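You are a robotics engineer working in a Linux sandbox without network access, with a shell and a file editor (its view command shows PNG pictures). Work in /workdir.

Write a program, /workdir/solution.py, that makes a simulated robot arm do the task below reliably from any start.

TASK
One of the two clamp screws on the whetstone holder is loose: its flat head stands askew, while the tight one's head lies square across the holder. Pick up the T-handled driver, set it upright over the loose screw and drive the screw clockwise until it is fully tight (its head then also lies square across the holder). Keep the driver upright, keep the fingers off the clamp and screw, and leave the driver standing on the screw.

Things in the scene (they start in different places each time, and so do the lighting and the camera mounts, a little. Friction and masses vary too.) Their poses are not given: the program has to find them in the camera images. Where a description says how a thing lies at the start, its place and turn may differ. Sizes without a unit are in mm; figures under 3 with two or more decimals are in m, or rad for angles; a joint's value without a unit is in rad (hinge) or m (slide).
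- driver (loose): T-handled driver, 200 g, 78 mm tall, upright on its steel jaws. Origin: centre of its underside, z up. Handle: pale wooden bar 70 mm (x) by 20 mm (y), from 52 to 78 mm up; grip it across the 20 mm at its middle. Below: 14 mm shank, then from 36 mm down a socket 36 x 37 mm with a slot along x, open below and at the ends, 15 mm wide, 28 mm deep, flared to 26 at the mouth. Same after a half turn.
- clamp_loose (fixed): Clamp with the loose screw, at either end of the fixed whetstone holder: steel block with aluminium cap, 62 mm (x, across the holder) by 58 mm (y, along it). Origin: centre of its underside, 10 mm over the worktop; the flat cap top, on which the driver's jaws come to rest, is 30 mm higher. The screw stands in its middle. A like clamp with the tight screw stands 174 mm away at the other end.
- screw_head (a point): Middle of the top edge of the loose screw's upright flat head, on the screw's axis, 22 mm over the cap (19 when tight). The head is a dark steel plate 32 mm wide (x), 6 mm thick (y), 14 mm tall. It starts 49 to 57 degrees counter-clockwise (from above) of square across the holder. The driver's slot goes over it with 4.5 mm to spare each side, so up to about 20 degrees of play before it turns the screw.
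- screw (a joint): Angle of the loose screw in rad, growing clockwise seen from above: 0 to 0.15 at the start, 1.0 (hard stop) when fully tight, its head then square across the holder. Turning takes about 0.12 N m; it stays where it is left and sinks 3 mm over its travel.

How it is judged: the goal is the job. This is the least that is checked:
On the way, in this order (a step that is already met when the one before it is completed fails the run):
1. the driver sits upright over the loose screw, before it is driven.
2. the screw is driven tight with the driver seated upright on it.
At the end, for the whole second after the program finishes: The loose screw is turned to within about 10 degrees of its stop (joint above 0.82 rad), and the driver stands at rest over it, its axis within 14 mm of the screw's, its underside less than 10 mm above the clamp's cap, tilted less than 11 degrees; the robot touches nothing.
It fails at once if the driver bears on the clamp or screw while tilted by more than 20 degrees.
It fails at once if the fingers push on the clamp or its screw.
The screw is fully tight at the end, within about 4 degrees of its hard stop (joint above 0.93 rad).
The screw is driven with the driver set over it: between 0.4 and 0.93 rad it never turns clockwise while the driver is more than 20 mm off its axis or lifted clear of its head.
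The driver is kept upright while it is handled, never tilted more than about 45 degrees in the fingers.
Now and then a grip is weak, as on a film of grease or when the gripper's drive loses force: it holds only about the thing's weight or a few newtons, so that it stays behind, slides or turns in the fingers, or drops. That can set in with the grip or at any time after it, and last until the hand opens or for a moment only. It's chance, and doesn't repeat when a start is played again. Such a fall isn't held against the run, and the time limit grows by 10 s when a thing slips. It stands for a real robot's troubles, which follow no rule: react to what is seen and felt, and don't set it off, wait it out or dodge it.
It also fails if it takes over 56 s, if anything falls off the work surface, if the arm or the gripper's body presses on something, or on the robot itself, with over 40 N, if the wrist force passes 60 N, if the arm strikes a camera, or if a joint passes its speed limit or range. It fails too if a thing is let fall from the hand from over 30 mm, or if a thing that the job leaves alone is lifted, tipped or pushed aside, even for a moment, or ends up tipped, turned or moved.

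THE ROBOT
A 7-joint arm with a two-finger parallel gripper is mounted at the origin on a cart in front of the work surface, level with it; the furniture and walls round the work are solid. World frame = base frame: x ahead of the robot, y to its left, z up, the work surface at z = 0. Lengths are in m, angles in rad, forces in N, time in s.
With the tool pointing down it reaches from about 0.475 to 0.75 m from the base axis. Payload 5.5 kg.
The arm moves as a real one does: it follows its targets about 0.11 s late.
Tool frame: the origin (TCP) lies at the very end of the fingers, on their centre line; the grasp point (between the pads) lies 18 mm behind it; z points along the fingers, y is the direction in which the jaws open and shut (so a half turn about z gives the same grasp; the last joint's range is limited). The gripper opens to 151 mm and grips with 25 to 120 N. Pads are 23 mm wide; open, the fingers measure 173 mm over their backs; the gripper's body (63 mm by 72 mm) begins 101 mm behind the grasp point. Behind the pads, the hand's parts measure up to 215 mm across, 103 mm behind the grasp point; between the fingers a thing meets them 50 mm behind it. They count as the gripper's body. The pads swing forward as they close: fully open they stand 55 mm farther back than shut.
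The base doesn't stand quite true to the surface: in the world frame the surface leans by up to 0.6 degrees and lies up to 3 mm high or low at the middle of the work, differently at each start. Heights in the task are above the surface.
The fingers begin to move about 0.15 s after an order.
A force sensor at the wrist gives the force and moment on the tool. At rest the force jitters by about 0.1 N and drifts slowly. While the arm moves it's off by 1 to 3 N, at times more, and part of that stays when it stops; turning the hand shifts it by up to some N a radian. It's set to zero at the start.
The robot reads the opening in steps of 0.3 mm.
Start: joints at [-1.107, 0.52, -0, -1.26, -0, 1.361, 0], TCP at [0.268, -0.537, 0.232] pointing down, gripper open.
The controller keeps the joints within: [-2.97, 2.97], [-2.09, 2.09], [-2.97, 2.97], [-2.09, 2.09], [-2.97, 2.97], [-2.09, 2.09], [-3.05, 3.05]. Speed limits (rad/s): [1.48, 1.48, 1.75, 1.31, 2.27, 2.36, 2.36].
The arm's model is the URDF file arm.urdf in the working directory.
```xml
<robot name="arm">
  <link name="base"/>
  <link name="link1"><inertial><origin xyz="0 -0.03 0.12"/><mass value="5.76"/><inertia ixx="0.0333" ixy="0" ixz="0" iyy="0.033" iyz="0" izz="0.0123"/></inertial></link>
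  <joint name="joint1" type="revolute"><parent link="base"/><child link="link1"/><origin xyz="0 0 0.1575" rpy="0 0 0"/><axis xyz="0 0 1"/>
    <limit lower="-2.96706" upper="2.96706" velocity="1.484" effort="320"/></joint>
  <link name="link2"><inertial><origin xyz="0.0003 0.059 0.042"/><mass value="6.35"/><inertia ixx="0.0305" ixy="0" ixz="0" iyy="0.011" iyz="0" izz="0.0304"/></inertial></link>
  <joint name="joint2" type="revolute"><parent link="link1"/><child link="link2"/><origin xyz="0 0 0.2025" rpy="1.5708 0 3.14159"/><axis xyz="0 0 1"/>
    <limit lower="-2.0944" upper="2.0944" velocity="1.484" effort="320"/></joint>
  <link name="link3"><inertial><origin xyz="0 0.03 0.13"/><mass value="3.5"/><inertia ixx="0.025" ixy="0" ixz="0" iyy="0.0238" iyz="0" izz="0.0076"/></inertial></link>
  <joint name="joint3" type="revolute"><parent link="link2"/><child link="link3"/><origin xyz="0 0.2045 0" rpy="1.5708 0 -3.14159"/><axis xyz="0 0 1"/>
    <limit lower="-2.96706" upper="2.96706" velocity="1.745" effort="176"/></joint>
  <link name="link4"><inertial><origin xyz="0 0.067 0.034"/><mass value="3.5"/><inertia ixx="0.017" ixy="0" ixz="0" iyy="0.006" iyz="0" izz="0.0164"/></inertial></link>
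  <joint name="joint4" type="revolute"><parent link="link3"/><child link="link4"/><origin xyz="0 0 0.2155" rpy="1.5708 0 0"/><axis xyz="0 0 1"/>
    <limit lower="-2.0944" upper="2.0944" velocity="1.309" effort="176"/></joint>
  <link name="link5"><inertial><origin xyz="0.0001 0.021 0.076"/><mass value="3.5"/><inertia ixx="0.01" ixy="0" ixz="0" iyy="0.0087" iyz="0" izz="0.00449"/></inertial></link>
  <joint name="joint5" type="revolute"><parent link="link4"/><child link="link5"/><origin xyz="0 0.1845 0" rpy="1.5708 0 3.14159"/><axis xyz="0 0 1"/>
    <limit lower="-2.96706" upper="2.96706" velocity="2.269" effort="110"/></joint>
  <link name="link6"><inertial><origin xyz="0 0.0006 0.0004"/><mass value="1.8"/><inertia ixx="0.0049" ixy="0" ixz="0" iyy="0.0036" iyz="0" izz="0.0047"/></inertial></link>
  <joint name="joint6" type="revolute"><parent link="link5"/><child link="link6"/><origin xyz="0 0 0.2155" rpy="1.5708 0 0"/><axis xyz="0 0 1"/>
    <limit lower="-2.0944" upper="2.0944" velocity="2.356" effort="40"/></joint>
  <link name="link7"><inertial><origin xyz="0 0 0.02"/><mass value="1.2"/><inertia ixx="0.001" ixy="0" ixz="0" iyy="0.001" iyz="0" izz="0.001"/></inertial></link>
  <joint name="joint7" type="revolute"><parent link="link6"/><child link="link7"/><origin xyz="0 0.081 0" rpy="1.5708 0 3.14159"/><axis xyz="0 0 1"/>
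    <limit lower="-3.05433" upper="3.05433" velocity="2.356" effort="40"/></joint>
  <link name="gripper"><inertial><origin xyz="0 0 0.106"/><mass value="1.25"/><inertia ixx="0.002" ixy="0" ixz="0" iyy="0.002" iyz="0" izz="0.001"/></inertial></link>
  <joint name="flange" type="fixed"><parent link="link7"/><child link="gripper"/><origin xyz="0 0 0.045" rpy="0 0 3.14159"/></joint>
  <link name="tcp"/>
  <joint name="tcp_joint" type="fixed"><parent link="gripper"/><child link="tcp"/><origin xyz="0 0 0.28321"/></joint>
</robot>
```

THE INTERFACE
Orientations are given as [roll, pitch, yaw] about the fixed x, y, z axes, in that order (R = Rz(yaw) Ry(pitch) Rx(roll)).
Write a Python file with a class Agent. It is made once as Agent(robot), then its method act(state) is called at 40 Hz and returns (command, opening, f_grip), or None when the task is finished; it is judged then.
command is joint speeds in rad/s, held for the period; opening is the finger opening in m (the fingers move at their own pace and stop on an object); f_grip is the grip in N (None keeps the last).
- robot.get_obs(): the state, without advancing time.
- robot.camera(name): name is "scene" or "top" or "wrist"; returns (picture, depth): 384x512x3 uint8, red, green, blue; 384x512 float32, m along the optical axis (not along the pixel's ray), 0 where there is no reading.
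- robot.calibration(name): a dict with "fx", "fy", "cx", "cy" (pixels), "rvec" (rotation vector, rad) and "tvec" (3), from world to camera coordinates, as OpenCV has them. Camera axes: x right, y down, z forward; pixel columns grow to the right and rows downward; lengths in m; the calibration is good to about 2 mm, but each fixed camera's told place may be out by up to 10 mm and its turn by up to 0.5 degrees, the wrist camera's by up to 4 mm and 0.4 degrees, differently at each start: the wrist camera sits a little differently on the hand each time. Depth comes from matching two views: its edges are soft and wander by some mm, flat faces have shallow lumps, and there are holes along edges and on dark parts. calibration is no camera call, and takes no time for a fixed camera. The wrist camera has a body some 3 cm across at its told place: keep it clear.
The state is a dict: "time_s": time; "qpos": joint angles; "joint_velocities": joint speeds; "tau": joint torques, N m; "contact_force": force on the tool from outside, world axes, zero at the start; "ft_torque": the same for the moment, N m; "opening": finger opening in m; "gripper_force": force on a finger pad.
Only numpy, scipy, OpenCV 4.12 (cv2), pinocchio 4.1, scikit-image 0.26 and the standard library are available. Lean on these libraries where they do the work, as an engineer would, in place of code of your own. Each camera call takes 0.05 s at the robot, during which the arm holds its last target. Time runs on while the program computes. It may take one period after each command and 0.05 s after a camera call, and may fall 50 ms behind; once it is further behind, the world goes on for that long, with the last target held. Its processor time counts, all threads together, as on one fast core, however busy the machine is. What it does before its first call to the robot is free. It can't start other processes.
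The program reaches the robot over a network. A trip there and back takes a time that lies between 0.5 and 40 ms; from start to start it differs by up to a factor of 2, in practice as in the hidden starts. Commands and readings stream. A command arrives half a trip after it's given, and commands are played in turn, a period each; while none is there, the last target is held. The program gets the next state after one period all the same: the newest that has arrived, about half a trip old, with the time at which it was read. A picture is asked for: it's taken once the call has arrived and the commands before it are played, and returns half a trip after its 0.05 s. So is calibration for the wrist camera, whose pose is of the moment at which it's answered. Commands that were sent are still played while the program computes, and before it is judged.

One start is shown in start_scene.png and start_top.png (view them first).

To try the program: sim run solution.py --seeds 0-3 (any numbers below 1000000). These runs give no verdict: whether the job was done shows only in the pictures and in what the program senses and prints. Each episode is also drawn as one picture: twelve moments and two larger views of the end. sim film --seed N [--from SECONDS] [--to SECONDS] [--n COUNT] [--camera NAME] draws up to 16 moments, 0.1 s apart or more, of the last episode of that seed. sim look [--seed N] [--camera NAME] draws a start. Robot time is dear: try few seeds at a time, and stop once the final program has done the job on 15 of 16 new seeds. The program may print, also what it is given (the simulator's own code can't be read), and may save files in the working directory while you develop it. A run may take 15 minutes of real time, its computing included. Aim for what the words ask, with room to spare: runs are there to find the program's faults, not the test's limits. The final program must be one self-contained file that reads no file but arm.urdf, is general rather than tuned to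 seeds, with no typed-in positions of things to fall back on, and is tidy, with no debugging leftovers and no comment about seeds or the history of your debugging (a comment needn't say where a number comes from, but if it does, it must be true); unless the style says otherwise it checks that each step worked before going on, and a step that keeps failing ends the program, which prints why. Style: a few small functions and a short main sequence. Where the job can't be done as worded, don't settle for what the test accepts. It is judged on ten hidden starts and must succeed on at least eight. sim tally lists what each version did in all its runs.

View /workdir/start_scene.png

View /workdir/start_top.png

```bash
cd /workdir; ls -la; sim --help; sim run --help; sim look --help; sim film --help; nproc; python -V
```

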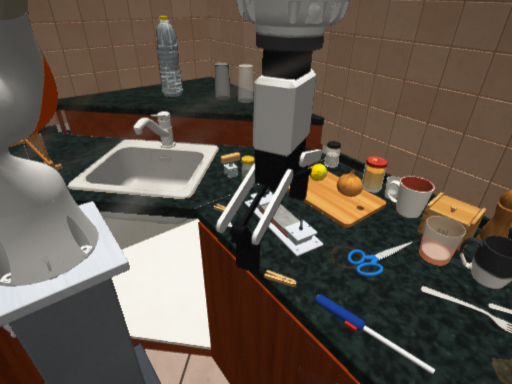

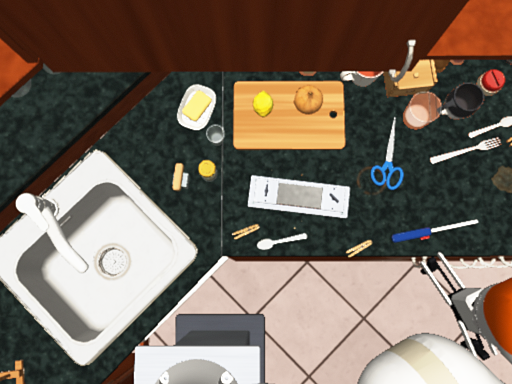

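```text
total 572
drwxr-xr-x  3 agent agent   4096 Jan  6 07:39 .
drwxr-xr-x 23 root  root    4096 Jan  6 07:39 ..
-rw-r--r--  1 agent agent   3295 Jan  1  1970 arm.urdf
drwxr-xr-x  2 agent agent   4096 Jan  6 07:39 pics
-rw-r--r--  1 agent agent 272371 Jan  1  1970 start_scene.png
-rw-r--r--  1 agent agent 291291 Jan  1  1970 start_top.png
usage: sim [-h] {run,look,film,tally} ...

positional arguments:
  {run,look,film,tally}

options:
  -h, --help            show this help message and exit
usage: sim run [-h] [--seeds SEEDS] [--film] program

positional arguments:
  program

options:
  -h, --help     show this help message and exit
  --seeds SEEDS
  --film
usage: sim look [-h] [--seed SEED] [--camera CAMERA]

options:
  -h, --help       show this help message and exit
  --seed SEED
  --camera CAMERA
usage: sim film [-h] [--seed SEED] [--from START] [--to STOP] [--n N]
                [--camera CAMERA]

options:
  -h, --help       show this help message and exit
  --seed SEED
  --from START
  --to STOP
  --n N
  --camera CAMERA
4
Python 3.13.15
```

```bash
cd /workdir; ls pics; for s in 1 2 3 4 5 6; do sim look --seed $s --camera top; done; sim look --seed 1 --camera wrist; mkdir -p dev; cat > dev/cap.py <<'E'
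import numpy as np, pickle, time
class Agent:
    def __init__(s, robot):
        s.r=robot
    def act(s, st):
        d={'st':st}
        for n in ['scene','top','wrist']:
            d[n]=(s.r.camera(n), s.r.calibration(n))
            print(n,d[n][1])
        print(st)
        pickle.dump(d,open('/workdir/dev/cap_%d.pkl'%int(time.time()*1000),'wb'))
        return None
E
sim run dev/cap.py --seeds 0-1; ls dev pics
```

```text
picture: /workdir/pics/look_1.png
picture: /workdir/pics/look_2.png
picture: /workdir/pics/look_3.png
picture: /workdir/pics/look_4.png
picture: /workdir/pics/look_5.png
picture: /workdir/pics/look_6.png
picture: /workdir/pics/look_7.png
seed 0: ran (1.51 s)
  peaks (forces smoothed over 0.04 s; joint_speed as a share of its limit): {'wrist_N': 0.03, 'joint_speed': 0.0}
  printed:
    scene {'fx': 319.92736665178774, 'fy': 319.92736665178774, 'cx': 254.41867762496625, 'cy': 190.26433194108586, 'rvec': array([ 2.00138966, -0.7181339 ,  0.3627607 ]), 'tvec': array([-0.49749496,  0.17427308,  0.79742931])}
    top {'fx': 515.5053249925318, 'fy': 515.5053249925318, 'cx': 254.81498238184747, 'cy': 191.14961599289714, 'rvec': array([ 2.14062857, -2.14170692,  0.15806291]), 'tvec': array([-0.12906924,  0.54286046,  1.30484841])}
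    wrist {'fx': 412.1741067630909, 'fy': 412.1741067630909, 'cx': 253.53756993768832, 'cy': 189.26548226804402, 'rvec': array([-0.69733679,  2.95459998,  0.4570621 ]), 'tvec': array([0.01557632, 0.51105825, 0.64046934])}
    {'time_s': 0.0, 'qpos': array([-1.10700388e+00,  5.20198074e-01,  7.36068825e-06, -1.26019824e+00,
           -9.77675328e-08,  1.36118922e+00,  7.26615142e-06]), 'joint_velocities': array([-0.00313394, -0.00115826, -0.00246826, -0.00020088,  0.00142778,
            0.0041502 ,  0.00061458]), 'tau': array([-1.29209413e-01, -5.76204238e+01, -4.76183691e-01,  2.73486667e+01,
           -7.05039858e-01, -2.15469010e-02,  4.81332372e-03]), 'contact_force': array([0., 0., 0.]), 'ft_torque': array([-0.00237714, -0.00153762, -0.0035756 ]), 'gripper_force': 0.0, 'opening': 0.150855}
seed 1: ran (1.51 s)
  peaks (forces smoothed over 0.04 s; joint_speed as a share of its limit): {'wrist_N': 0.03, 'joint_speed': 0.0}
  printed:
    scene {'fx': 319.92736665178774, 'fy': 319.92736665178774, 'cx': 254.41867762496625, 'cy': 190.26433194108586, 'rvec': array([ 2.01676437, -0.70443518,  0.38543522]), 'tvec': array([-0.51321737,  0.17702612,  0.76785827])}
    top {'fx': 515.5053249925318, 'fy': 515.5053249925318, 'cx': 254.81498238184747, 'cy': 191.14961599289714, 'rvec': array([ 2.14127983, -2.1820683 ,  0.13225886]), 'tvec': array([-0.13162405,  0.50759132,  1.31092789])}
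    wrist {'fx': 412.1741067630909, 'fy': 412.1741067630909, 'cx': 253.53756993768832, 'cy': 189.26548226804402, 'rvec': array([-0.69733623,  2.95460018,  0.45706185]), 'tvec': array([0.01557382, 0.51105826, 0.64046833])}
    {'time_s': 0.0, 'qpos': array([-1.10699927e+00,  5.20202443e-01,  1.08923007e-06, -1.26020287e+00,
            1.20944908e-06,  1.36120154e+00, -1.93772120e-06]), 'joint_velocities': array([-0.00254813, -0.00026654,  0.00313582,  0.00218133,  0.00192186,
            0.00217959,  0.00133673]), 'tau': array([ 4.49786698e-01, -5.76943210e+01, -1.89793875e-01,  2.73367836e+01,
           -6.62079902e-01, -1.23763942e-02,  4.71928684e-03]), 'contact_force': array([0., 0., 0.]), 'ft_torque': array([ 0.00352843, -0.0080729 ,  0.00238845]), 'gripper_force': 0.0, 'opening': 0.150855}
2 run
dev:
cap.py
cap_1799221240914.pkl
cap_1799221241912.pkl

pics:
look_1.png
look_2.png
look_3.png
look_4.png
look_5.png
look_6.png
look_7.png
```

```bash
cd /workdir; python -c "
import cv2,numpy as np
im=[cv2.imread(f'pics/look_{i}.png') for i in range(1,8)]
print([i.shape for i in im])
cv2.imwrite('dev/m.png',np.vstack([np.hstack(im[:3]),np.hstack(im[3:6])]))
"
```

View /workdir/dev/m.png

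View /workdir/pics/look_7.png

```text
[(384, 512, 3), (384, 512, 3), (384, 512, 3), (384, 512, 3), (384, 512, 3), (384, 512, 3), (384, 512, 3)]
```

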